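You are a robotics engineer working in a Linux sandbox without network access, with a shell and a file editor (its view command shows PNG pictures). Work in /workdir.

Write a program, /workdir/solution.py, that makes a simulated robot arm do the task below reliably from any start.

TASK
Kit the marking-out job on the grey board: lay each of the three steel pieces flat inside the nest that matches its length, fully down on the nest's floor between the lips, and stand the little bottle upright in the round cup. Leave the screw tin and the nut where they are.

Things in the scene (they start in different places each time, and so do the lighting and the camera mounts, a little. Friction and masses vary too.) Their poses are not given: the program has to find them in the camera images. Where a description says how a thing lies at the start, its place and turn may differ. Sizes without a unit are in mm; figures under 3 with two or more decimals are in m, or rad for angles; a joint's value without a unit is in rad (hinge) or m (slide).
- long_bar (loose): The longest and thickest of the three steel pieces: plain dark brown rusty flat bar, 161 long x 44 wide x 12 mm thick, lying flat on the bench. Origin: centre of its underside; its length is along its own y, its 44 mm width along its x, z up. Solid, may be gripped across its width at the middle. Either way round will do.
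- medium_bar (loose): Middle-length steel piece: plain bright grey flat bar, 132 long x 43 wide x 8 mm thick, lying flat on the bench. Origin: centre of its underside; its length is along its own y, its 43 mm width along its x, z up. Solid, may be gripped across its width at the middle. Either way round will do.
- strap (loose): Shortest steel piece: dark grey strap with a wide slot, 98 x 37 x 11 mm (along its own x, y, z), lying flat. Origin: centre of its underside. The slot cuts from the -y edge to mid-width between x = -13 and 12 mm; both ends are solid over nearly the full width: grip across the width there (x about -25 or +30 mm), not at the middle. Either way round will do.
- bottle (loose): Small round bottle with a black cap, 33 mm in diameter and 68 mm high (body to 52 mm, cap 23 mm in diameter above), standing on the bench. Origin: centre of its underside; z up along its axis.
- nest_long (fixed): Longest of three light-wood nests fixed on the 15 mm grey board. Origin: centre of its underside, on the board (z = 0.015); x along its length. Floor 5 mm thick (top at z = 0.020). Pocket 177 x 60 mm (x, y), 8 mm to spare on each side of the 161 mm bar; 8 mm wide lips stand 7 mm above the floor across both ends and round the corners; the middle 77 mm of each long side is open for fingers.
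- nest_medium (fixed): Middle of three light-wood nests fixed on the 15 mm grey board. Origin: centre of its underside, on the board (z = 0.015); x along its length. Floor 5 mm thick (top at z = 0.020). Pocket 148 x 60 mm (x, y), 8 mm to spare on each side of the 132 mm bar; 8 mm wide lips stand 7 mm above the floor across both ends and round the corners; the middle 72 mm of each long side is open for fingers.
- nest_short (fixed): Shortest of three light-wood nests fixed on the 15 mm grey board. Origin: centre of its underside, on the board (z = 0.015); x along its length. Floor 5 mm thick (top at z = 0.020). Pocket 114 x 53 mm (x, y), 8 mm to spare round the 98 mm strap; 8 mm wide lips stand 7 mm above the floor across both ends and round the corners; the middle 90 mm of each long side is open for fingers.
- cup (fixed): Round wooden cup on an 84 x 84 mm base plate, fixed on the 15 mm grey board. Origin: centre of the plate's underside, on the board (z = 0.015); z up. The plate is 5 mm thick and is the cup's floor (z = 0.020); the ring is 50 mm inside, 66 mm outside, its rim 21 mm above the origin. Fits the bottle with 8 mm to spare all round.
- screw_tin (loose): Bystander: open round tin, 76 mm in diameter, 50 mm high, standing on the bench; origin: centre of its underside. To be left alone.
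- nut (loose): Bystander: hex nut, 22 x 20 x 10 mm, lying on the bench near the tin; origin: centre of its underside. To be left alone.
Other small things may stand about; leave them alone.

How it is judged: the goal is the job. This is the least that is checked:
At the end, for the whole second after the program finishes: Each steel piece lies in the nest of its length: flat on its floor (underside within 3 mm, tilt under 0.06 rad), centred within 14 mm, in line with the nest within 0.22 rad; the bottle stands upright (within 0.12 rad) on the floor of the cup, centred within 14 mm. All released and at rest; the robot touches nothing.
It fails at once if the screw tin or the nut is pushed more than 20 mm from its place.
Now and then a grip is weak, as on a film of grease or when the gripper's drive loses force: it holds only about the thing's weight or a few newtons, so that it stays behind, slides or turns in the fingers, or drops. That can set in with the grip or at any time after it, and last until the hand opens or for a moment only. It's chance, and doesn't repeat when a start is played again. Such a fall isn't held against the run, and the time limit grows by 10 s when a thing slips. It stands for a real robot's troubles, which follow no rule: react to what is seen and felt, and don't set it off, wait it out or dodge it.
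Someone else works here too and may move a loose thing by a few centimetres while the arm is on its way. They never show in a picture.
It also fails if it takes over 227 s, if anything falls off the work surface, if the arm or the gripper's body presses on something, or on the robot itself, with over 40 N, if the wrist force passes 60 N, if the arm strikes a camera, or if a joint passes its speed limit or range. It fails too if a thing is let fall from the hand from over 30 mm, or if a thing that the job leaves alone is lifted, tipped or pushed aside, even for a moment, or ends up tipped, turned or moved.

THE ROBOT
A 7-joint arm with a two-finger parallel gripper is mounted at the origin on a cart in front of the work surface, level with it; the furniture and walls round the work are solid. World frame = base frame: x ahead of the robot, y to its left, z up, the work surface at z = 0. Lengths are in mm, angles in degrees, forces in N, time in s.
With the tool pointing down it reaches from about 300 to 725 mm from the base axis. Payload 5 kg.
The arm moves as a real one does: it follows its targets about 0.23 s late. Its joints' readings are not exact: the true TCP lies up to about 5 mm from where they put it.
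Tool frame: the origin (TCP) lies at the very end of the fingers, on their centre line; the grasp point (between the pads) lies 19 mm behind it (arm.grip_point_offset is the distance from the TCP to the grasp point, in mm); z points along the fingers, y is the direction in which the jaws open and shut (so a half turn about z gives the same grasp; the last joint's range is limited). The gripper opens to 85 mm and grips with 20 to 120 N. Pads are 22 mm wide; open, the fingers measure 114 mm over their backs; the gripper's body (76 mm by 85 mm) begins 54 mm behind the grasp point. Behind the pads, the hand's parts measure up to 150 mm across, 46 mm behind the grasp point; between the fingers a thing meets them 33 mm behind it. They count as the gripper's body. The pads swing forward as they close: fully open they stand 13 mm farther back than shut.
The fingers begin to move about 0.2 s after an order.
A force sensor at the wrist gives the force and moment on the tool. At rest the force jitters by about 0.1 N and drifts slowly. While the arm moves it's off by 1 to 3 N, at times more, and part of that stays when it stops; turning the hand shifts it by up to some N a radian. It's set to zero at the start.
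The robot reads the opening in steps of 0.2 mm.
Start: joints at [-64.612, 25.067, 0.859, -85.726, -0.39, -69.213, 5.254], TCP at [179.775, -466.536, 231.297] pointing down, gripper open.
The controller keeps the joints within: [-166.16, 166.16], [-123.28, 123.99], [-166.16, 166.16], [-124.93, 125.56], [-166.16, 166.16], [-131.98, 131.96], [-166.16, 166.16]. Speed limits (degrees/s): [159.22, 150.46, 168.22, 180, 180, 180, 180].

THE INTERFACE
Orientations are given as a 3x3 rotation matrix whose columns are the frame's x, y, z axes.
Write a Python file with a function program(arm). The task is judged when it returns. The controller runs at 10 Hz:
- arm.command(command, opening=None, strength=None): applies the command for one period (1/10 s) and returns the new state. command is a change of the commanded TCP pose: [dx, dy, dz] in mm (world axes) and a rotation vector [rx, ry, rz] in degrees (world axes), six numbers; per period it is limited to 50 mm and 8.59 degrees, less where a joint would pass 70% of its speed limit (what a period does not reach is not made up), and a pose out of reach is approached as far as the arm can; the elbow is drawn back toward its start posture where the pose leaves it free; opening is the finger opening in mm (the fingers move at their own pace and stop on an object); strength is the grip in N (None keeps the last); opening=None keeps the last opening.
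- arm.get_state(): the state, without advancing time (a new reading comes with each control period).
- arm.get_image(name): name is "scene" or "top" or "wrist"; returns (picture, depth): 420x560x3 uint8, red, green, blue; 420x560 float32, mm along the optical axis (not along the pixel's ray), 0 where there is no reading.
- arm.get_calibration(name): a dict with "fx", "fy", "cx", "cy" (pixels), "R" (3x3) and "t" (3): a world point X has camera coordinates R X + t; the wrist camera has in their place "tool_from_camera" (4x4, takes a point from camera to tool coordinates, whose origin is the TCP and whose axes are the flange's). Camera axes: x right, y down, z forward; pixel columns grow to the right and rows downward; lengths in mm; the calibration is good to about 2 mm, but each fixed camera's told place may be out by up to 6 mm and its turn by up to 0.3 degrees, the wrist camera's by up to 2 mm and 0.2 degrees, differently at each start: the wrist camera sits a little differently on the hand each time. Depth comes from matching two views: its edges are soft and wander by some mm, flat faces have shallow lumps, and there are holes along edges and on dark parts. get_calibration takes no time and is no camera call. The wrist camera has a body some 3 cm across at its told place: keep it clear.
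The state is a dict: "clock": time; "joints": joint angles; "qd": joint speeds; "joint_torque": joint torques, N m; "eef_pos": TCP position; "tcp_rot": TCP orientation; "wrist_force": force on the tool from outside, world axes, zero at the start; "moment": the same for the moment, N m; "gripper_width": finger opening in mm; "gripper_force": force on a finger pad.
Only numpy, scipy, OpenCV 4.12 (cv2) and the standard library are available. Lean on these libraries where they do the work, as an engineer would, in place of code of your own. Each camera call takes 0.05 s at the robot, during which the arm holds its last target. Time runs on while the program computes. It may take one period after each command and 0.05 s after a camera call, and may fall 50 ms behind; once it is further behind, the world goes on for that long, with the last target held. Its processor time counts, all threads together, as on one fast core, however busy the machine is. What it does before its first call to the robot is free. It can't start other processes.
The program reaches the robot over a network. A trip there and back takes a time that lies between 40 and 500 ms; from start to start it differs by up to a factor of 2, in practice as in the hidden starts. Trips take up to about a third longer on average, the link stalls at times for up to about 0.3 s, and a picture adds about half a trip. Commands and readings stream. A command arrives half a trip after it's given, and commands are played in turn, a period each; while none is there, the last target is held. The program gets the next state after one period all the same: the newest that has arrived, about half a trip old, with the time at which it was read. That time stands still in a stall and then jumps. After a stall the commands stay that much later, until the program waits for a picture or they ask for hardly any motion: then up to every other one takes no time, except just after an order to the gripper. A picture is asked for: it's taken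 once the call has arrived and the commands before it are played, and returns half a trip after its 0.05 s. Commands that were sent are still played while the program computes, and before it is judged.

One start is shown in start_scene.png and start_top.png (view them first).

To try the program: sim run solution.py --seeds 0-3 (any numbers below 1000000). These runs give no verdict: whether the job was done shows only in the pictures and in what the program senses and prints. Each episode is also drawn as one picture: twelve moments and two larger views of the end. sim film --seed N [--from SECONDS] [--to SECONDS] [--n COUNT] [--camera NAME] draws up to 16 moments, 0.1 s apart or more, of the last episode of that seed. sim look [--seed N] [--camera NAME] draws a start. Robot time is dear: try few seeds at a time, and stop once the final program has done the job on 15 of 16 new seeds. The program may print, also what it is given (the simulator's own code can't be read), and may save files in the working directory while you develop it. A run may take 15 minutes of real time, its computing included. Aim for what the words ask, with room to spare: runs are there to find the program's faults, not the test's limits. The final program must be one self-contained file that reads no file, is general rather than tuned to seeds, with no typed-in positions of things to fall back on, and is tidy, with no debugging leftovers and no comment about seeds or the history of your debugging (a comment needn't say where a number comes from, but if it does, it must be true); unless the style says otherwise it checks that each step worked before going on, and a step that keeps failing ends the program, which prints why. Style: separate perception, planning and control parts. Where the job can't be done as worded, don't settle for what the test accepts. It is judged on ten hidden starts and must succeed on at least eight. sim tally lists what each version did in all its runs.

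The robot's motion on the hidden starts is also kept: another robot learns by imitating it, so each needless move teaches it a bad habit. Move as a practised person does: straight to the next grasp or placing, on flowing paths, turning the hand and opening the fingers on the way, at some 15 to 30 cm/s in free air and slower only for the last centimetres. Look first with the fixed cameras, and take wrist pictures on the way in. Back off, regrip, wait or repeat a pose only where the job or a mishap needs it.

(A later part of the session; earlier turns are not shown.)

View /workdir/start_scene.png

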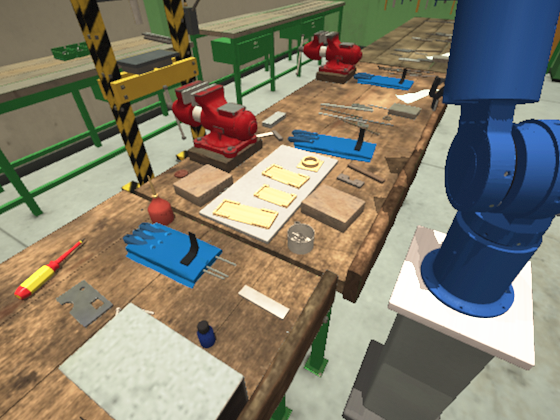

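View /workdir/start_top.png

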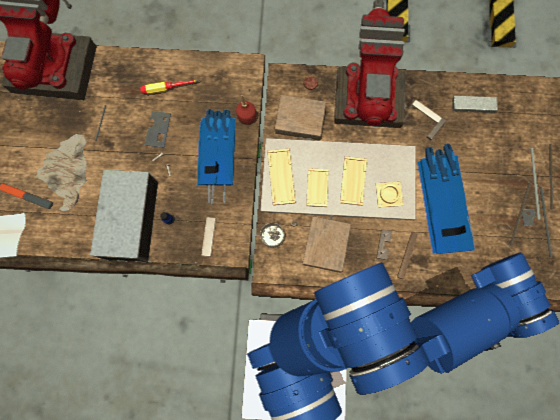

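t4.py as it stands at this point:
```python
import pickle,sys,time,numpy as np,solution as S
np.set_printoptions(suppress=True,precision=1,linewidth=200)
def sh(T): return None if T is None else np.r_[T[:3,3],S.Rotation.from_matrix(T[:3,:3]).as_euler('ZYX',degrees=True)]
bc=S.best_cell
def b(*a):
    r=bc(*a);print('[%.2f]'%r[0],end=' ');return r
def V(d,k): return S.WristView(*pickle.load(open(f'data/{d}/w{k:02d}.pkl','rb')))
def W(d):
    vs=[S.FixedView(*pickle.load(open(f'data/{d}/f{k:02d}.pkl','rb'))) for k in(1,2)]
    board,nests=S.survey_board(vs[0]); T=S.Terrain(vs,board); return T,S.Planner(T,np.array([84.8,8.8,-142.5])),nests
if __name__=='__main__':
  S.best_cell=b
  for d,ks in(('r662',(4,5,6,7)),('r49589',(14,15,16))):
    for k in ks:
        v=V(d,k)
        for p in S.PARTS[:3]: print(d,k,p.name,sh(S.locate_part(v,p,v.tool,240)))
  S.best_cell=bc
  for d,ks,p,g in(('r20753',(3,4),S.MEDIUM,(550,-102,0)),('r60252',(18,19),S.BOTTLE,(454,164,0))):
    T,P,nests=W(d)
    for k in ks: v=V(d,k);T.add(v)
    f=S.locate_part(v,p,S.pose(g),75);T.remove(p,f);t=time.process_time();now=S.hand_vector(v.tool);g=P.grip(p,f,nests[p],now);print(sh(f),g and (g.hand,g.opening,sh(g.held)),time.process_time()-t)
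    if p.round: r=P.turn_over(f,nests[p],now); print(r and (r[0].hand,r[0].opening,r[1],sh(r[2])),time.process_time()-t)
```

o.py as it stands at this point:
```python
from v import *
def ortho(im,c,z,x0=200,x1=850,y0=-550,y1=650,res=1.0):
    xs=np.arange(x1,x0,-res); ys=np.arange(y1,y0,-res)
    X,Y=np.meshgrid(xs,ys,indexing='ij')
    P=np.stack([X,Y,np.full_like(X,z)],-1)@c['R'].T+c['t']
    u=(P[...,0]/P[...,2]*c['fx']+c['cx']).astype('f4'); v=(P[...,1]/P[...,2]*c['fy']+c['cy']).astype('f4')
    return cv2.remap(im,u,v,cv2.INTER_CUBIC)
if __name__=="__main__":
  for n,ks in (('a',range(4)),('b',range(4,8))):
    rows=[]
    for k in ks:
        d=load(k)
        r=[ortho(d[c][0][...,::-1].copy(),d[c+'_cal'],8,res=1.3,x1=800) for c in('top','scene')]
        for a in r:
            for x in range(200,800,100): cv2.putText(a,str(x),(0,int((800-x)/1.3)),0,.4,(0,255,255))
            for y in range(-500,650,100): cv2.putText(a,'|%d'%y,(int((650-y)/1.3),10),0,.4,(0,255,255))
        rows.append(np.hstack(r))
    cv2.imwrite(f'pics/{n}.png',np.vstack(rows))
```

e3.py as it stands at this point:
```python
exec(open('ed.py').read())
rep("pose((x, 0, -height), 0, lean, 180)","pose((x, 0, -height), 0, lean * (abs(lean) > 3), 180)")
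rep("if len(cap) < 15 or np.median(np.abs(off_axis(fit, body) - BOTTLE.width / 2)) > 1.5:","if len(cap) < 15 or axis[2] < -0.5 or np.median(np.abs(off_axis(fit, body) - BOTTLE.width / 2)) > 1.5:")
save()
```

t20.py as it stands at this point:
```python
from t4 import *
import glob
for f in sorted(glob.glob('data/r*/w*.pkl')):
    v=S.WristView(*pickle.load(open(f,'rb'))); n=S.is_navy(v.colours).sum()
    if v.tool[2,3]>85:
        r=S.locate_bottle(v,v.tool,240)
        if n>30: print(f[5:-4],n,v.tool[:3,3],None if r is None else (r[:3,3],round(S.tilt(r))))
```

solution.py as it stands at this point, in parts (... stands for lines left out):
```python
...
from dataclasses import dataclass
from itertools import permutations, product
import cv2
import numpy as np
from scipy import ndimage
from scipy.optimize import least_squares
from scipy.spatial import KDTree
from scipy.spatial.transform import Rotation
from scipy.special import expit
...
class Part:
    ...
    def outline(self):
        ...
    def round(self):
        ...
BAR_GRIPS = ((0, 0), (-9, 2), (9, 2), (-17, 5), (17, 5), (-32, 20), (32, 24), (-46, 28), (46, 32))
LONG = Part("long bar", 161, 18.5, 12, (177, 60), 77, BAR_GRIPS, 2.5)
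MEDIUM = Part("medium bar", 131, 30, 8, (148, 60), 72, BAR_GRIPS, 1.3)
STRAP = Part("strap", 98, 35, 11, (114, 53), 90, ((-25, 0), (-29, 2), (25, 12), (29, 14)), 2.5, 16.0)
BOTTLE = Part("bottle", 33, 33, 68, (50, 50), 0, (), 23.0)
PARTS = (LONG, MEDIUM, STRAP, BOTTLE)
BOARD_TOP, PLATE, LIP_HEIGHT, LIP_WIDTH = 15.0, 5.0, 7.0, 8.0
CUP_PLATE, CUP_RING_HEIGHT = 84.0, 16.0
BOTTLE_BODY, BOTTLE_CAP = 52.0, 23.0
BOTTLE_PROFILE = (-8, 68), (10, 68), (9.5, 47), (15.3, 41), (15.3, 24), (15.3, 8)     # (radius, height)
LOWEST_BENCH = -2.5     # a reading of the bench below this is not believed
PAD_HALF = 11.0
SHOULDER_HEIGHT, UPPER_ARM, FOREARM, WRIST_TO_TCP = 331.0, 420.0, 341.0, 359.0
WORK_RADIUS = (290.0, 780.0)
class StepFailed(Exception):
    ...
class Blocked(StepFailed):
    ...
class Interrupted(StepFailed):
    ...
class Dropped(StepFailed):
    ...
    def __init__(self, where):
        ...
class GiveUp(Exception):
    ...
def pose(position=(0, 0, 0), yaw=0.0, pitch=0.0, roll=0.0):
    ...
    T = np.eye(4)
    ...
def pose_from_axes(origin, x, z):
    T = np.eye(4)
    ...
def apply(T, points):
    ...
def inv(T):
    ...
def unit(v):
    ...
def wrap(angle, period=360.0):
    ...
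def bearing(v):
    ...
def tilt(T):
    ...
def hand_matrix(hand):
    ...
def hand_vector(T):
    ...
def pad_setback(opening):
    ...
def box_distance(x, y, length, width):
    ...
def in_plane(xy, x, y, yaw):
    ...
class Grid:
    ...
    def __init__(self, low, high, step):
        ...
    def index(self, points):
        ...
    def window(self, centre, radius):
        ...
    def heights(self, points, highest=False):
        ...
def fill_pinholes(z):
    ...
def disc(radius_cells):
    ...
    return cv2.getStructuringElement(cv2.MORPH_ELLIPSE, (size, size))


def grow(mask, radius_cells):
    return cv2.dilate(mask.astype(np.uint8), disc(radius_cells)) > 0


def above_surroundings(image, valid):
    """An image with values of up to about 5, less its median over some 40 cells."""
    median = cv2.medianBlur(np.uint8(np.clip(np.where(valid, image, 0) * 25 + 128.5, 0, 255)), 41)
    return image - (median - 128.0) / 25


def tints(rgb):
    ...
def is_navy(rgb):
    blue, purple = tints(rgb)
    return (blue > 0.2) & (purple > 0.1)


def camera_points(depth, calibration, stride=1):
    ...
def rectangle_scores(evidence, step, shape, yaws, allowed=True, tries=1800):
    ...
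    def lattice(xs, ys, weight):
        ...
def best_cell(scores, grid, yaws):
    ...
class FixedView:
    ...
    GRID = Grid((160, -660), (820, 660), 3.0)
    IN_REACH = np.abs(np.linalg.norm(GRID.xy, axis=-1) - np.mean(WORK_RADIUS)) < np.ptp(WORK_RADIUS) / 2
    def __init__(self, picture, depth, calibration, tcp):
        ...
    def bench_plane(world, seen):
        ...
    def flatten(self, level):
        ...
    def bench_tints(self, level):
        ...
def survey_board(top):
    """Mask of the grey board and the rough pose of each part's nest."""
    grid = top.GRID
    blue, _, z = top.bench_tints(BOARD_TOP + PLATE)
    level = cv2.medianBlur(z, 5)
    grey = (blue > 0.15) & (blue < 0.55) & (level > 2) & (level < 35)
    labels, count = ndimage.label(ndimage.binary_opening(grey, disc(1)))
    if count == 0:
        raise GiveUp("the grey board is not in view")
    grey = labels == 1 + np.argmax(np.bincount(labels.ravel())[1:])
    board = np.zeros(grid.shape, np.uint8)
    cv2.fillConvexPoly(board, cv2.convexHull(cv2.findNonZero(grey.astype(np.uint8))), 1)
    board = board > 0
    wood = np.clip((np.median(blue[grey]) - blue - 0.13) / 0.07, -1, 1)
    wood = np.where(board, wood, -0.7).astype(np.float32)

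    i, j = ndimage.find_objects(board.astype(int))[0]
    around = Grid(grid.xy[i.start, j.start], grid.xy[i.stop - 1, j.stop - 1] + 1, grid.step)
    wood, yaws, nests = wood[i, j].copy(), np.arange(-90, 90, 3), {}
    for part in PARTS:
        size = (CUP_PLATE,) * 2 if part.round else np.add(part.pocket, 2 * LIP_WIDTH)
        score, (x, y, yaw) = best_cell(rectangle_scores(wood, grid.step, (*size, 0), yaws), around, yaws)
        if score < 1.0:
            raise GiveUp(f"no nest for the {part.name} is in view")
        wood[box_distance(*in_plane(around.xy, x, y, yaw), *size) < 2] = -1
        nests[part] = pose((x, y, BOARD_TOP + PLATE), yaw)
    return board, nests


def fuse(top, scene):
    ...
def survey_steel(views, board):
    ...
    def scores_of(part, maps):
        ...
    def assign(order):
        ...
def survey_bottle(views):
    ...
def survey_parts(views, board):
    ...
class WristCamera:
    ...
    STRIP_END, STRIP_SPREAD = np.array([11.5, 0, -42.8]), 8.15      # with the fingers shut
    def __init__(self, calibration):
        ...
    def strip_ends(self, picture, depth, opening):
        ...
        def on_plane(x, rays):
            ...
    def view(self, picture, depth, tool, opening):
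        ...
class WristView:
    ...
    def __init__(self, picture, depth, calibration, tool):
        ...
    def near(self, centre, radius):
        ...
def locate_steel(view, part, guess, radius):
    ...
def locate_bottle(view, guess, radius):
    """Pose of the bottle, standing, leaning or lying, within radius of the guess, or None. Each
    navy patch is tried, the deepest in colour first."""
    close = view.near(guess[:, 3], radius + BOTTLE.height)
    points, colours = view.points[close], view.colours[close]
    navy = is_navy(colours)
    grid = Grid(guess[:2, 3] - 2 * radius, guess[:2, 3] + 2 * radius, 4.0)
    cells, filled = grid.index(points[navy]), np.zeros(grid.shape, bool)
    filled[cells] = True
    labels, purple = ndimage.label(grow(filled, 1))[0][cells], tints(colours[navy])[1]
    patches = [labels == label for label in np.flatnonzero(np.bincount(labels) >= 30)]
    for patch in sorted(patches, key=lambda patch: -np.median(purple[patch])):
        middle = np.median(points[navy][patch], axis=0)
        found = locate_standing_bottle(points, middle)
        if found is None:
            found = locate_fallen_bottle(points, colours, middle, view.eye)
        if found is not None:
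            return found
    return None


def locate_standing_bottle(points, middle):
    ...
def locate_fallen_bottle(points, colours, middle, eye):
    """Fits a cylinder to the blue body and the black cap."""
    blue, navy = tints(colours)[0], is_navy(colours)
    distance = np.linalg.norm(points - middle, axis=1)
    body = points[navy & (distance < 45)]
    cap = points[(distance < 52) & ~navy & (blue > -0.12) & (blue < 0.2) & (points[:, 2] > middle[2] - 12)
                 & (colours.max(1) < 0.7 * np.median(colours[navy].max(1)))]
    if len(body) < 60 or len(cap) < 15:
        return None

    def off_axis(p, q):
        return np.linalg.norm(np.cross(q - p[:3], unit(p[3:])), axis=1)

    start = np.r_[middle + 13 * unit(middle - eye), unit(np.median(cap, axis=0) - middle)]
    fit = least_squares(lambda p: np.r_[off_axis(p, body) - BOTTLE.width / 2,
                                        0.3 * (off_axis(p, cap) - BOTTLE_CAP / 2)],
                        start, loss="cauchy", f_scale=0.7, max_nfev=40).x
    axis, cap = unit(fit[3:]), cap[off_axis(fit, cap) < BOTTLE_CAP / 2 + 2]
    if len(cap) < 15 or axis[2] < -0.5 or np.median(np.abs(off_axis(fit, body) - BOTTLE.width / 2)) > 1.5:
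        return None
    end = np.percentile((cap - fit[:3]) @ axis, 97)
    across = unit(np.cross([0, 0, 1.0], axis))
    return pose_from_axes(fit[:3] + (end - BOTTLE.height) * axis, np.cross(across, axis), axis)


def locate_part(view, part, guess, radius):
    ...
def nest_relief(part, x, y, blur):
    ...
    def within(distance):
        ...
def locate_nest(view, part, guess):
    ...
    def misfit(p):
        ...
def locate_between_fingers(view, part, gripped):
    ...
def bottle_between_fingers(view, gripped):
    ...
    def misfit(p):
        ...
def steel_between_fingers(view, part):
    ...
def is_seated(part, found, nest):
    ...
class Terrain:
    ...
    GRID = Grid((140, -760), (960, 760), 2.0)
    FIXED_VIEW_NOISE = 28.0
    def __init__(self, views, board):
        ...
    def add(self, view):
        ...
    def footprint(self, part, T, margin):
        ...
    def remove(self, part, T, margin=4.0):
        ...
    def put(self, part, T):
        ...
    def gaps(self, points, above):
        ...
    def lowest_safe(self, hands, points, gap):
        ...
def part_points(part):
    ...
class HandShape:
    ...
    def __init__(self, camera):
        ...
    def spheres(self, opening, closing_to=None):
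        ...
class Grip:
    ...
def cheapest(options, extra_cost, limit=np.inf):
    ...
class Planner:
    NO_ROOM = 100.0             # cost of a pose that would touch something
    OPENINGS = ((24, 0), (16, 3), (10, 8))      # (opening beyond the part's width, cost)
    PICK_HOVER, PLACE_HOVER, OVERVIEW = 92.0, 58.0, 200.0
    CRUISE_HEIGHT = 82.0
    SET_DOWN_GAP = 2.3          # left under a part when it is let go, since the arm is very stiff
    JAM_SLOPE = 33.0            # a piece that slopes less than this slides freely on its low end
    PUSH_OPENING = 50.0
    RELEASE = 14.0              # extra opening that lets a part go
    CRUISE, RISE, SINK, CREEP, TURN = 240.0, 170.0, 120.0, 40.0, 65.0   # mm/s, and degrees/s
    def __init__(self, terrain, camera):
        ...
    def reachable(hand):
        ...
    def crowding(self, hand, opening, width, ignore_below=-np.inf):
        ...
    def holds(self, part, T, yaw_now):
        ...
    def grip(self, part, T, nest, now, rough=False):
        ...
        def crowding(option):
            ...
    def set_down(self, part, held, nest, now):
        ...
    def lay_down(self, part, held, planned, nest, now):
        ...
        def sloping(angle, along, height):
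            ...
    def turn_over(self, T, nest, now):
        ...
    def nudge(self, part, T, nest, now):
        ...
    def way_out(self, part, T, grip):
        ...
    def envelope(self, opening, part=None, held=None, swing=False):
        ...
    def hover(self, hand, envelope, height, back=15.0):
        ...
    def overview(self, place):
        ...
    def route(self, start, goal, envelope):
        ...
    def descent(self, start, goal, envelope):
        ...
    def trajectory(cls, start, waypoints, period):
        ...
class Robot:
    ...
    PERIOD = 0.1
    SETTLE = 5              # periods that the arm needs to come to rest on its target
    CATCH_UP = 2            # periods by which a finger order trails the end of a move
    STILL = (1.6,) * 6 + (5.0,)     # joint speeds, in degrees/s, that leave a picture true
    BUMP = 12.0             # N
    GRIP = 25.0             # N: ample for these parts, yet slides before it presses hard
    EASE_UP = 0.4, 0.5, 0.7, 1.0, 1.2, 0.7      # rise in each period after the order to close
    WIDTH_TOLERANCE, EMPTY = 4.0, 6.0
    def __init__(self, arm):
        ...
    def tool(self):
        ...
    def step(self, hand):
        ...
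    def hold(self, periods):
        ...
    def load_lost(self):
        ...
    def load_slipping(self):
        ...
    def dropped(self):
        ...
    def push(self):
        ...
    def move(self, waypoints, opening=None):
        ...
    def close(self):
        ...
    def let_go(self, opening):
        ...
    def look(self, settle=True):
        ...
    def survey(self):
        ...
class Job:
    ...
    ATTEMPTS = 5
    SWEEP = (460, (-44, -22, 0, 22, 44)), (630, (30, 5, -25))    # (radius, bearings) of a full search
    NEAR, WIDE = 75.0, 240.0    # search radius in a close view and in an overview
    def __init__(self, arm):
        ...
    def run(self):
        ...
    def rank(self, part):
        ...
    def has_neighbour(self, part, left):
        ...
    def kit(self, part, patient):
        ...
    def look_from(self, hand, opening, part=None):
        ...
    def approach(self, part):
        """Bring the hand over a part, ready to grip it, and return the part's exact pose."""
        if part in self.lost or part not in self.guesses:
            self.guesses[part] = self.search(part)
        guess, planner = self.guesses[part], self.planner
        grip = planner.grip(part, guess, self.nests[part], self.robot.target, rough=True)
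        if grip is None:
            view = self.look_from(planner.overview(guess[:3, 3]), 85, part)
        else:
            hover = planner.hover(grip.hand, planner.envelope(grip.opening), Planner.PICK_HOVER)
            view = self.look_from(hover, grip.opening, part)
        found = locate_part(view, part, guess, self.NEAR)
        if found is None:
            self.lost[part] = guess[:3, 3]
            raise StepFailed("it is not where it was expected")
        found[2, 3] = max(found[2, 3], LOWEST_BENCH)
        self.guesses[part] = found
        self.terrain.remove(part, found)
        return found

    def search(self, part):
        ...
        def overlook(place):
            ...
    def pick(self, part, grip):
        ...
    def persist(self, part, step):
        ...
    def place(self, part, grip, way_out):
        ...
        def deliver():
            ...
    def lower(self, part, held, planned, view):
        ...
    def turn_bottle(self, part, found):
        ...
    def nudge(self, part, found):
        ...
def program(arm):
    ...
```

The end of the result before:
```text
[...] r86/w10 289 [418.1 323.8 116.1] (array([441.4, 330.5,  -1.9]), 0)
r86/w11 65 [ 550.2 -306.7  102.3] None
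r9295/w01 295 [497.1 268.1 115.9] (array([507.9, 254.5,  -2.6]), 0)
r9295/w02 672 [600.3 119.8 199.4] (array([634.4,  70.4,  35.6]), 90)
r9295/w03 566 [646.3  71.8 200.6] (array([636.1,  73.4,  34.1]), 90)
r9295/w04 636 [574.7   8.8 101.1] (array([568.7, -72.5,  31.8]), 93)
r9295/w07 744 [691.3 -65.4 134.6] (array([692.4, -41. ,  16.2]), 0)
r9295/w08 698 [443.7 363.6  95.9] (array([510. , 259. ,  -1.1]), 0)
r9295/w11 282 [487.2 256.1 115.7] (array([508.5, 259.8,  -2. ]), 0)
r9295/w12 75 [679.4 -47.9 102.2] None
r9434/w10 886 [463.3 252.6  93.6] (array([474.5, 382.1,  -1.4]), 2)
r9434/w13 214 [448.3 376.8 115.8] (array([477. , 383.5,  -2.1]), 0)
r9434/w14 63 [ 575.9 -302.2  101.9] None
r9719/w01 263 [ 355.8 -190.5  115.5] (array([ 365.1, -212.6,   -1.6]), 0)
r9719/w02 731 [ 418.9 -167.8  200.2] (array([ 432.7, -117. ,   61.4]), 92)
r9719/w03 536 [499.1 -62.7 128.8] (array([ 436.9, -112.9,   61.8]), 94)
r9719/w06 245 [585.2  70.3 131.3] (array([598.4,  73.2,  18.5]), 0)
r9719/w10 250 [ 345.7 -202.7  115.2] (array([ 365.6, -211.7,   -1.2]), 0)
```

```bash
cd /workdir && cat > e18.py <<'E'
exec(open('ed.py').read())
rep('''    if len(cap) < 15 or axis[2] < -0.5 or np.median(np.abs(off_axis(fit, body) - BOTTLE.width / 2)) > 1.5:
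        return None
''','''    if len(cap) < 15 or np.median(np.abs(off_axis(fit, body) - BOTTLE.width / 2)) > 1.5:
        return None
    axis *= np.sign((np.median(cap, axis=0) - middle) @ axis)
''')
rep('''        if found is None:
            found = locate_fallen''','''        if found is None and np.median(purple[patch]) > 0.17:
            found = locate_fallen''')
save()
E
python e18.py; cat > t21.py <<'E'
from t4 import *
import glob
lf=S.locate_fallen_bottle; o=[]
for f in sorted(glob.glob('data/r*/w*.pkl')):
    v=S.WristView(*pickle.load(open(f,'rb'))); n=S.is_navy(v.colours)
    if v.tool[2,3]>85 and n.sum()>150:
        r=S.locate_bottle(v,v.tool,240); pu=np.median(S.tints(v.colours[n])[1]); o.append(pu)
        if r is None or S.tilt(r)>1: print(f[5:-4],n.sum(),'%.2f'%pu,None if r is None else (r[:3,3],round(S.tilt(r)),round(np.linalg.norm(S.apply(r,np.array([0,0,26.]))-np.median(v.points[n],0)))))
print(np.round(np.sort(o)[:12],2).tolist())
E
python t21.py
```

```text
r1794/w01 303 0.12 None
r1794/w07 658 0.41 (array([373.9, 224.3,  -1.4]), 2, 16)
r20753/w01 894 0.33 (array([ 357.4, -399.5,   -8.5]), 2, 21)
r20753/w12 487 0.31 (array([ 400.4, -394.7,   13.1]), 69, 14)
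r20753/w13 406 0.33 (array([ 401. , -394.9,   13.3]), 71, 18)
r27456/w02 453 0.29 (array([ 420.5, -323.1,   16.4]), 89, 15)
r27456/w03 1905 0.26 (array([ 434.2, -316.3,   14.2]), 88, 15)
r41009/w04 424 0.30 None
r49473/w11 1970 2.10 None
r49473/w13 1889 1.91 None
r49589/w11 438 0.24 (array([429.1, 314.6,  13.6]), 90, 15)
r49589/w13 462 2.10 None
r49589/w16 440 0.25 (array([431.4, 261.4,  13.5]), 89, 15)
r49589/w17 441 0.26 (array([436.9, 259. ,  13.5]), 89, 15)
r60252/w09 664 0.43 (array([393.7, 270.7,  -2.9]), 3, 17)
r60252/w13 472 0.41 (array([451.3,  73. ,  13.2]), 80, 15)
r60252/w14 461 0.40 (array([451.6,  73.5,  13.2]), 82, 18)
r60252/w18 474 0.41 (array([454. , 164.5,  14. ]), 92, 15)
r662/w14 1058 0.31 (array([472.6, 227.3,  -3.3]), 2, 22)
r79343/w04 508 0.31 (array([407.3, 354.8,  -2.3]), 3, 16)
r86/w02 475 0.40 (array([501. , 261.1,  15.3]), 83, 14)
r86/w03 967 0.40 (array([497.2, 259.7,  16.2]), 83, 14)
r86/w04 190 0.44 None
r9295/w02 672 0.30 (array([634.4,  70.4,  35.6]), 90, 15)
r9295/w03 566 0.31 (array([636.1,  73.4,  34.1]), 90, 15)
r9295/w04 636 0.33 (array([568.7, -72.5,  31.8]), 93, 18)
r9434/w10 886 0.30 (array([474.5, 382.1,  -1.4]), 2, 17)
r9719/w02 731 0.42 (array([ 432.7, -117. ,   61.4]), 92, 15)
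r9719/w03 536 0.42 (array([ 436.9, -112.9,   61.8]), 94, 16)
[0.11999999731779099, 0.11999999731779099, 0.12999999523162842, 0.15000000596046448, 0.23999999463558197, 0.25, 0.25999999046325684, 0.25999999046325684, 0.27000001072883606, 0.2800000011920929, 0.2800000011920929, 0.28999999165534973]
```

```bash
cd /workdir && cat > e19.py <<'E'
exec(open('ed.py').read())
rep("(blue > 0.2) & (purple > 0.1)","(blue > 0.2) & (purple > 0.1) & (purple < 2 * blue)")
save()
E
python e19.py; python t21.py | wc -l; awk 'length>110' solution.py; python -m pyflakes solution.py; md5sum solution.py; sim run solution.py --seeds 600-603 | tee f1.txt
```

```text
28
10372da081a607ab42969458234b2b35  solution.py
seed 600: ran (53.88 s, 1.65 s of it while the program computed)
  peaks (forces smoothed over 0.04 s; joint_speed as a share of its limit): {'wrist_N': 18.63, 'joint_speed': 0.26}
  printed:
    strap: in place
    medium bar: it slipped from the fingers
    medium bar: in place
    long bar: in place
    bottle: in place
seed 601: ran (51.65 s, 1.51 s of it while the program computed)
  peaks (forces smoothed over 0.04 s; joint_speed as a share of its limit): {'wrist_N': 34.29, 'joint_speed': 0.24}
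  printed:
    strap: in place
    medium bar: in place
    long bar: in place
    bottle: in place
seed 602: ran (51.78 s, 0.93 s of it while the program computed)
  peaks (forces smoothed over 0.04 s; joint_speed as a share of its limit): {'wrist_N': 17.41, 'joint_speed': 0.27}
  printed:
    strap: in place
    long bar: in place
    medium bar: in place
    bottle: in place
seed 603: ran (61.53 s, 1.26 s of it while the program computed)
  peaks (forces smoothed over 0.04 s; joint_speed as a share of its limit): {'wrist_N': 17.83, 'joint_speed': 0.2}
  printed:
    strap: in place
    medium bar: it slipped from the fingers
    medium bar: in place
    long bar: it slipped from the fingers
    long bar: in place
    bottle: in place
seed 600 drawn, picture: /workdir/pics/film_79_600.png
seed 601 drawn, picture: /workdir/pics/film_79_601.png
seed 602 drawn, picture: /workdir/pics/film_79_602.png
seed 603 drawn, picture: /workdir/pics/film_79_603.png
4 run
```

```bash
cd /workdir && sim run solution.py --seeds 604-607 | tee f2.txt
```

```text
seed 604: ran (46.47 s, 0.9 s of it while the program computed)
  peaks (forces smoothed over 0.04 s; joint_speed as a share of its limit): {'wrist_N': 16.93, 'joint_speed': 0.23}; upsets: ['long_bar was moved 19 mm at 15.0 s']
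  printed:
    strap: in place
    long bar: in place
    medium bar: in place
    bottle: in place
seed 605: stopped at 0.71 s: the program stopped with an error, or used up its computing time (0.71 s)
  peaks (forces smoothed over 0.04 s; joint_speed as a share of its limit): {'wrist_N': 0.02, 'joint_speed': 0.0}
  printed:
    Traceback (most recent call last):
      File "/workdir/solution.py", line 1375, in program
        Job(arm).run()
        ~~~^^^^^
      File "/workdir/solution.py", line 1169, in __init__
        self.board, self.nests = survey_board(views[0])
                                 ~~~~~~~~~~~~^^^^^^^^^^
      File "/workdir/solution.py", line 327, in survey_board
        score, (x, y, yaw) = best_cell(rectangle_scores(wood, grid.step, (*size, 0), yaws), around, yaws)
                                       ~~~~~~~~~~~~~~~~^^^^^^^^^^^^^^^^^^^^^^^^^^^^^^^^^^^
      File "/workdir/solution.py", line 247, in rectangle_scores
        centres = np.argpartition(-promise, tries, axis=None)[:tries]
                  ~~~~~~~~~~~~~~~^^^^^^^^^^^^^^^^^^^^^^^^^^^^
    ValueError: kth(=1800) out of bounds (962)
seed 606: ran (52.58 s, 0.94 s of it while the program computed)
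  peaks (forces smoothed over 0.04 s; joint_speed as a share of its limit): {'wrist_N': 16.81, 'joint_speed': 0.22}; upsets: ['long_bar was moved 31 mm at 14.4 s']
  printed:
    strap: in place
    long bar: in place
    medium bar: in place
    bottle: in place
seed 607: ran (47.23 s, 0.77 s of it while the program computed)
  peaks (forces smoothed over 0.04 s; joint_speed as a share of its limit): {'wrist_N': 12.39, 'joint_speed': 0.27}; upsets: ['long_bar was moved 21 mm at 24.0 s']
  printed:
    medium bar: in place
    strap: in place
    long bar: in place
    bottle: in place
seed 604 drawn, picture: /workdir/pics/film_83_604.png
seed 606 drawn, picture: /workdir/pics/film_83_606.png
seed 607 drawn, picture: /workdir/pics/film_83_607.png
4 run
```

```bash
cd /workdir && mkdir -p sv && cat > sv.py <<'E'
import pickle
def program(arm):
    tcp=arm.get_state()['eef_pos']
    a=[(*arm.get_image(n),arm.get_calibration(n),tcp) for n in('top','scene')]
    n='sv/s%d.pkl'%abs(a[0][2]['t'][0]*1000); pickle.dump(a,open(n,'wb')); print(n)
E
sim run sv.py --seeds 605 | grep sv/; sim run sv.py --seeds 700-739 | grep -c sv/
```

```text
    sv/s53328.pkl
40
```

```bash
cd /workdir && cat > t22.py <<'E'
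from t4 import *
import glob,cv2
from o import ortho
S.best_cell=b; bad=[]
for f in sorted(glob.glob('sv/*.pkl')):
  A=pickle.load(open(f,'rb')); vs=[S.FixedView(*a) for a in A]; print(f[3:-4].ljust(7),end=' ')
  try:
    board=S.survey_board(vs[0])[0]; g=S.survey_parts(vs,board); print(board.sum(),len(g))
  except Exception as e: print('FAIL',e); bad.append((A,vs))
rows=[]
for A,vs in bad[:4]:
    blue,_,z=vs[0].bench_tints(20.); f=lambda x:cv2.cvtColor((x.clip(0,255).astype('u1'))[::-1,::-1].copy(),8)
    level=cv2.medianBlur(z,5)
    rows.append(np.hstack([ortho(A[0][0][...,::-1].copy(),A[0][2],9,160,820,-660,660,3.),f(blue*400+100),f(z*4+80),f(255*((blue > 0.15) & (blue < 0.55) & (level > 2) & (level < 35)))]))
cv2.imwrite('pics/a.png',np.vstack(rows))
E
python t22.py
```

View /workdir/pics/a.png

```text
s11455  [1.75] [1.65] [1.75] [1.77] [1.35] [1.26] [1.26] [1.35] [1.36] [0.56] 15310 4
s18595  [1.71] [1.71] [1.77] [1.83] [1.28] [0.97] [1.13] [0.72] [1.03] [0.64] 15225 4
s1917   [1.74] [1.72] [1.72] [1.72] [1.09] [1.11] [1.65] [1.09] [1.43] [0.65] 15483 4
s19778  [1.79] [1.73] [1.72] [1.72] [1.43] [1.46] [1.46] [1.43] [0.91] [0.44] 15383 4
s20546  [1.70] [1.72] [1.79] [1.79] [1.29] [1.64] [1.64] [1.29] [1.03] [0.54] 15699 4
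s20587  [1.71] [1.69] [1.78] [1.77] [1.67] [1.46] [1.46] [1.67] [1.37] [0.62] 15803 4
s2129   [1.78] [1.76] [1.74] [1.79] [1.39] [1.21] [1.25] [0.80] [1.33] [0.57] 15653 4
s22006  [1.70] [1.83] [1.72] [1.81] [1.36] [1.30] [1.30] [1.36] [1.10] [0.54] 15629 4
s22876  [1.65] [1.68] [1.76] [1.75] [1.49] [1.53] [1.53] [1.49] [1.40] [0.62] 15458 4
s25988  [1.71] [1.79] [1.75] [1.84] [1.63] [1.35] [1.35] [1.63] [1.21] [0.59] 15695 4
s26494  [1.54] [1.33] [1.75] [1.73] [1.39] [1.36] [1.36] [1.39] [0.96] [0.60] 13910 4
s27705  [1.79] [1.66] [1.75] [1.76] [1.27] [1.41] [1.41] [1.27] [1.44] [0.56] 15714 4
s2859   [1.71] [1.75] [1.77] [1.77] [1.22] [1.53] [1.53] [1.22] [1.26] [0.61] 15816 4
s29676  [1.76] [1.73] [1.77] [1.80] [1.15] [1.60] [1.60] [1.15] [1.45] [0.63] 15579 4
s32441  [1.74] [1.76] [1.73] [1.84] [1.02] [1.19] [1.19] [1.02] [1.19] [0.61] 15464 4
s32623  [1.74] [1.74] [1.80] [1.84] [1.40] [1.46] [1.46] [1.40] [1.30] [0.58] 15675 4
s32775  [1.70] [1.75] [1.73] [1.82] [1.59] [1.39] [1.39] [1.59] [1.38] [0.67] 15603 4
s3430   [1.77] [1.70] [1.78] [1.78] [1.55] [1.04] [1.30] [0.78] [1.30] [0.52] 15551 4
s35190  [1.75] [1.68] [1.75] [1.74] [1.31] [1.43] [1.43] [1.31] [1.17] [0.52] 15909 4
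s37638  [1.80] [1.78] [1.76] [1.77] [1.35] [1.35] [1.35] [1.35] [1.07] [0.53] 15323 4
s37717  [1.69] [1.73] [1.73] [1.77] [1.36] [1.11] [1.21] [0.77] [1.35] [0.58] 15406 4
s39700  [1.80] [1.76] [1.83] [1.81] [1.25] [1.28] [1.28] [1.25] [1.09] [0.55] 15549 4
s40630  [1.78] [1.73] [1.78] [1.76] [1.33] [1.37] [1.37] [1.33] [1.18] [0.55] 15728 4
s42534  [1.75] [1.76] [1.71] [1.78] [1.39] [1.46] [1.46] [1.39] [1.39] [0.62] 15602 4
s43306  [1.75] [1.78] [1.79] [1.76] [1.38] [1.48] [1.48] [1.38] [1.03] [0.59] 15413 4
s46575  [1.83] [1.66] [1.77] [1.80] [1.44] [1.11] [1.35] [0.79] [1.43] [0.64] 15859 4
s46814  [1.70] [1.75] [1.78] [1.84] [1.54] [1.37] [1.37] [1.54] [0.90] [0.52] 15462 4
s51064  [1.77] [1.66] [1.76] [1.79] [1.71] [1.47] [1.47] [1.71] [1.10] [0.61] 15790 4
s51144  [1.66] [1.72] [1.71] [1.70] [1.13] [1.33] [1.33] [1.13] [1.25] [0.54] 15433 4
s52345  [1.80] [1.77] [1.76] [1.82] [1.06] [1.09] [1.45] [1.05] [1.18] [0.59] 15583 4
s53328  FAIL kth(=1800) out of bounds (962)
s54251  [1.75] [1.74] [1.77] [1.77] [1.22] [1.35] [1.35] [1.22] [1.11] [0.54] 15442 4
s5444   [1.71] [1.71] [1.83] [1.79] [1.41] [1.68] [1.68] [1.41] [1.44] [0.61] 15324 4
s62507  [1.74] [1.72] [1.74] [1.81] [1.11] [1.34] [1.34] [1.11] [1.55] [0.60] 15464 4
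s62952  [1.75] [1.78] [1.75] [1.78] [0.92] [1.37] [1.37] [0.92] [1.15] [0.47] 15377 4
s64492  [1.76] [1.73] [1.67] [1.73] [1.23] [1.31] [1.31] [1.23] [0.96] [0.53] 15124 4
s65311  [1.75] [1.77] [1.70] [1.86] [1.35] [1.55] [1.55] [1.35] [1.22] [0.63] 15932 4
s68947  [1.75] [1.73] [1.80] [1.85] [1.34] [1.35] [1.35] [1.34] [1.00] [0.53] 15188 4
s70906  [1.76] [1.75] [1.78] [1.80] [1.33] [1.24] [1.24] [1.33] [1.31] [0.49] 15126 4
s7614   [1.70] [1.75] [1.70] [1.72] [1.51] [1.21] [1.21] [1.51] [1.21] [0.59] 15338 4
s9640   [1.71] [1.76] [1.81] [1.78] [1.60] [1.42] [1.42] [1.60] [1.07] [0.64] 15746 4
```

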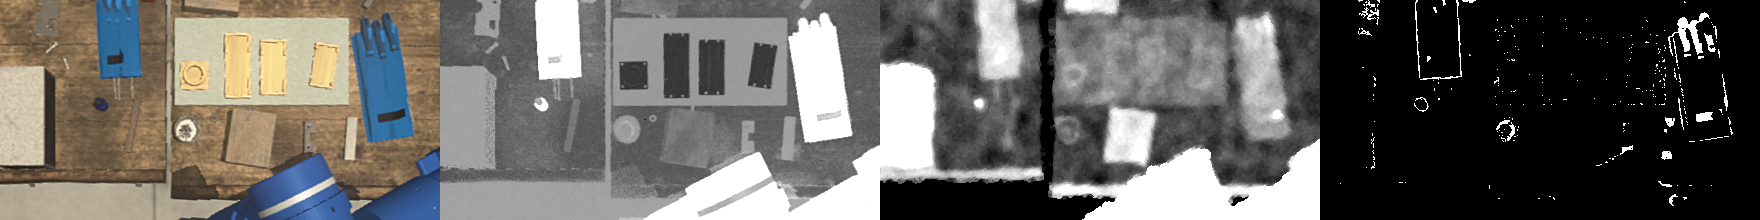

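```bash
cd /workdir && cat > e20.py <<'E'
exec(open('ed.py').read())
between('    grey = (blue > 0.15)','    board = np.zeros','''    raised = largest_patch((level > 8) & (level < 30) & (blue < 0.55), 4)
    if raised.sum() < 3000:
        raise GiveUp("the grey board is not in view")
    tint = np.percentile(blue[raised], 65)
    grey = largest_patch((blue > 0.6 * tint) & (blue < tint + 0.2) & (level > 2) & (level < 35), 1)
''')
rep('''def above_surroundings''','''def largest_patch(mask, radius_cells):
    """The largest connected part of a mask, once all that is narrower than a disc is taken off."""
    labels, _ = ndimage.label(cv2.morphologyEx(mask.astype(np.uint8), cv2.MORPH_OPEN, disc(radius_cells)))
    return labels == 1 + np.argmax(np.bincount(labels.ravel(), minlength=2)[1:])


def above_surroundings''')
rep("np.argpartition(-promise, tries, axis=None)[:tries]","np.argpartition(-promise, min(tries, promise.size - 1), axis=None)[:tries]")
save()
E
python e20.py; cat > t23.py <<'E'
from t4 import *
import glob,cv2
from o import ortho
sc=[]
def bb(*a):
    r=bc(*a); sc.append(r[0]); return r
S.best_cell=bb; tiles=[]
As=[(f[3:-4],pickle.load(open(f,'rb'))) for f in sorted(glob.glob('sv/*.pkl'))]+[(d[5:],[pickle.load(open(f'{d}/f0{k}.pkl','rb')) for k in(1,2)]) for d in sorted(glob.glob('data/r*'))]
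for nm,A in As:
    vs=[S.FixedView(*a) for a in A]; sc.clear(); board,nests=S.survey_board(vs[0]); g=S.survey_parts(vs,board); bl=vs[0].bench_tints(20.)[0][board]
    pr=max((sc[4:6],sc[6:8]),key=sum)
    print(nm.ljust(7),board.sum(),len(g),'tint %.2f wood %.2f nests %.2f steel %.2f long %.2f bottle %.2f'%(*np.percentile(bl,[65,12]),min(sc[:4]),min(pr),*sc[8:]))
    im=ortho(A[0][0][...,::-1].copy(),A[0][2],12,250,780,-520,520,2.7)
    for D,isn in((nests,1),(g,0)):
        for p,P in D.items():
            L,W=np.add(p.pocket,16) if isn else (p.length,p.width); c=S.apply(P,np.array([[L,W,0],[L,-W,0],[-L,-W,0],[-L,W,0]])/2)
            cv2.polylines(im,[np.int32(np.c_[(520-c[:,1])/2.7,(780-c[:,0])/2.7])],True,[(0,0,255),(0,255,0),(255,0,255),(255,255,0)][S.PARTS.index(p)],1)
    if nm[0]=='s': tiles.append(im)
while len(tiles)%5: tiles.append(tiles[0]*0)
cv2.imwrite('pics/a.png',np.vstack([np.hstack(tiles[i:i+5]) for i in range(0,len(tiles),5)]))
E
python t23.py
```

View /workdir/pics/a.png

```text
s11455  15799 4 tint 0.18 wood -0.11 nests 1.65 steel 1.26 long 1.36 bottle 0.56
s18595  15536 4 tint 0.20 wood -0.11 nests 1.71 steel 0.97 long 1.03 bottle 0.64
s1917   15739 4 tint 0.18 wood -0.08 nests 1.72 steel 1.09 long 1.43 bottle 0.65
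s19778  16031 4 tint 0.18 wood -0.09 nests 1.72 steel 1.43 long 0.91 bottle 0.44
s20546  15922 4 tint 0.22 wood -0.11 nests 1.70 steel 1.29 long 1.03 bottle 0.54
s20587  15803 4 tint 0.22 wood -0.10 nests 1.69 steel 1.46 long 1.37 bottle 0.62
s2129   16089 4 tint 0.20 wood -0.09 nests 1.74 steel 1.21 long 1.33 bottle 0.57
s22006  15782 4 tint 0.22 wood -0.10 nests 1.70 steel 1.30 long 1.10 bottle 0.54
s22876  15802 4 tint 0.20 wood -0.10 nests 1.65 steel 1.49 long 1.40 bottle 0.62
s25988  15898 4 tint 0.22 wood -0.09 nests 1.71 steel 1.35 long 1.21 bottle 0.59
s26494  15548 4 tint 0.15 wood -0.09 nests 1.72 steel 1.36 long 0.93 bottle 0.60
s27705  15905 4 tint 0.19 wood -0.07 nests 1.66 steel 1.27 long 1.44 bottle 0.56
s2859   15968 4 tint 0.22 wood -0.08 nests 1.71 steel 1.22 long 1.26 bottle 0.61
s29676  15899 4 tint 0.20 wood -0.09 nests 1.73 steel 1.15 long 1.45 bottle 0.63
s32441  15854 4 tint 0.18 wood -0.12 nests 1.73 steel 1.02 long 1.19 bottle 0.61
s32623  15675 4 tint 0.26 wood -0.11 nests 1.74 steel 1.40 long 1.30 bottle 0.58
s32775  16183 4 tint 0.18 wood -0.08 nests 1.70 steel 1.39 long 1.38 bottle 0.67
s3430   15577 4 tint 0.23 wood -0.08 nests 1.70 steel 1.04 long 1.30 bottle 0.52
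s35190  16201 4 tint 0.19 wood -0.08 nests 1.68 steel 1.31 long 1.17 bottle 0.52
s37638  15572 4 tint 0.18 wood -0.10 nests 1.76 steel 1.35 long 1.07 bottle 0.53
s37717  15406 4 tint 0.24 wood -0.09 nests 1.69 steel 1.11 long 1.35 bottle 0.58
s39700  16055 4 tint 0.18 wood -0.10 nests 1.76 steel 1.25 long 1.09 bottle 0.55
s40630  15878 4 tint 0.21 wood -0.10 nests 1.73 steel 1.33 long 1.18 bottle 0.55
s42534  15581 4 tint 0.22 wood -0.10 nests 1.71 steel 1.39 long 1.39 bottle 0.62
s43306  15960 4 tint 0.19 wood -0.10 nests 1.75 steel 1.38 long 1.03 bottle 0.59
s46575  15912 4 tint 0.22 wood -0.10 nests 1.66 steel 1.11 long 1.43 bottle 0.64
s46814  15713 4 tint 0.19 wood -0.09 nests 1.70 steel 1.37 long 0.90 bottle 0.52
s51064  15945 4 tint 0.22 wood -0.08 nests 1.66 steel 1.47 long 1.10 bottle 0.61
s51144  16061 4 tint 0.18 wood -0.07 nests 1.66 steel 1.13 long 1.25 bottle 0.54
s52345  16112 4 tint 0.18 wood -0.11 nests 1.76 steel 1.05 long 1.18 bottle 0.59
s53328  15883 4 tint 0.14 wood -0.11 nests 1.69 steel 1.11 long 1.37 bottle 0.59
s54251  15902 4 tint 0.16 wood -0.11 nests 1.74 steel 1.22 long 1.11 bottle 0.54
s5444   15822 4 tint 0.21 wood -0.12 nests 1.71 steel 1.41 long 1.44 bottle 0.61
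s62507  15971 4 tint 0.20 wood -0.08 nests 1.72 steel 1.11 long 1.55 bottle 0.60
s62952  15428 4 tint 0.21 wood -0.10 nests 1.75 steel 0.92 long 1.15 bottle 0.47
s64492  15665 4 tint 0.18 wood -0.11 nests 1.73 steel 1.25 long 0.96 bottle 0.53
s65311  16000 4 tint 0.23 wood -0.12 nests 1.70 steel 1.35 long 1.22 bottle 0.63
s68947  15719 4 tint 0.17 wood -0.12 nests 1.73 steel 1.34 long 1.00 bottle 0.53
s70906  15536 4 tint 0.19 wood -0.12 nests 1.75 steel 1.24 long 1.31 bottle 0.49
s7614   15782 4 tint 0.17 wood -0.06 nests 1.70 steel 1.21 long 1.21 bottle 0.59
s9640   16013 4 tint 0.19 wood -0.11 nests 1.72 steel 1.42 long 1.07 bottle 0.64
r10333  15381 4 tint 0.17 wood -0.12 nests 1.74 steel 1.24 long 1.34 bottle 0.61
r1794   15972 4 tint 0.24 wood -0.08 nests 1.72 steel 1.32 long 1.04 bottle 0.52
r20753  15803 4 tint 0.25 wood -0.10 nests 1.75 steel 1.37 long 1.43 bottle 0.48
r21117  15859 4 tint 0.23 wood -0.05 nests 1.71 steel 1.34 long 0.97 bottle 0.63
r21453  15606 4 tint 0.21 wood -0.10 nests 1.72 steel 1.37 long 1.09 bottle 0.64
r27456  15612 4 tint 0.22 wood -0.09 nests 1.69 steel 1.24 long 1.33 bottle 0.62
r27517  15641 4 tint 0.24 wood -0.07 nests 1.72 steel 1.24 long 1.35 bottle 0.40
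r32042  15514 4 tint 0.24 wood -0.04 nests 1.74 steel 1.48 long 0.97 bottle 0.41
r41009  15478 4 tint 0.22 wood -0.10 nests 1.73 steel 1.29 long 1.31 bottle 0.60
r46556  15922 4 tint 0.22 wood -0.07 nests 1.73 steel 1.28 long 1.21 bottle 0.56
r48632  15717 4 tint 0.18 wood -0.12 nests 1.75 steel 1.19 long 1.10 bottle 0.40
r49300  16057 4 tint 0.21 wood -0.09 nests 1.75 steel 1.28 long 1.00 bottle 0.55
r49473  15653 4 tint 0.20 wood -0.07 nests 1.69 steel 1.40 long 1.01 bottle 0.63
r49589  15822 4 tint 0.23 wood -0.07 nests 1.70 steel 1.41 long 1.06 bottle 0.58
r60252  15898 4 tint 0.23 wood -0.07 nests 1.72 steel 1.44 long 1.33 bottle 0.55
r662    16068 4 tint 0.18 wood -0.09 nests 1.75 steel 0.89 long 1.15 bottle 0.52
r6844   15485 4 tint 0.24 wood -0.10 nests 1.73 steel 1.32 long 1.27 bottle 0.63
r70693  15953 4 tint 0.17 wood -0.10 nests 1.71 steel 1.35 long 0.96 bottle 0.61
r79343  15768 4 tint 0.21 wood -0.04 nests 1.62 steel 0.98 long 1.22 bottle 0.57
r86     15798 4 tint 0.22 wood -0.12 nests 1.76 steel 1.38 long 1.49 bottle 0.60
r9295   15637 4 tint 0.26 wood -0.09 nests 1.74 steel 1.13 long 1.43 bottle 0.60
r9434   15892 4 tint 0.22 wood -0.12 nests 1.71 steel 1.12 long 1.26 bottle 0.65
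r9719   15874 4 tint 0.22 wood -0.09 nests 1.66 steel 1.30 long 1.48 bottle 0.62
```

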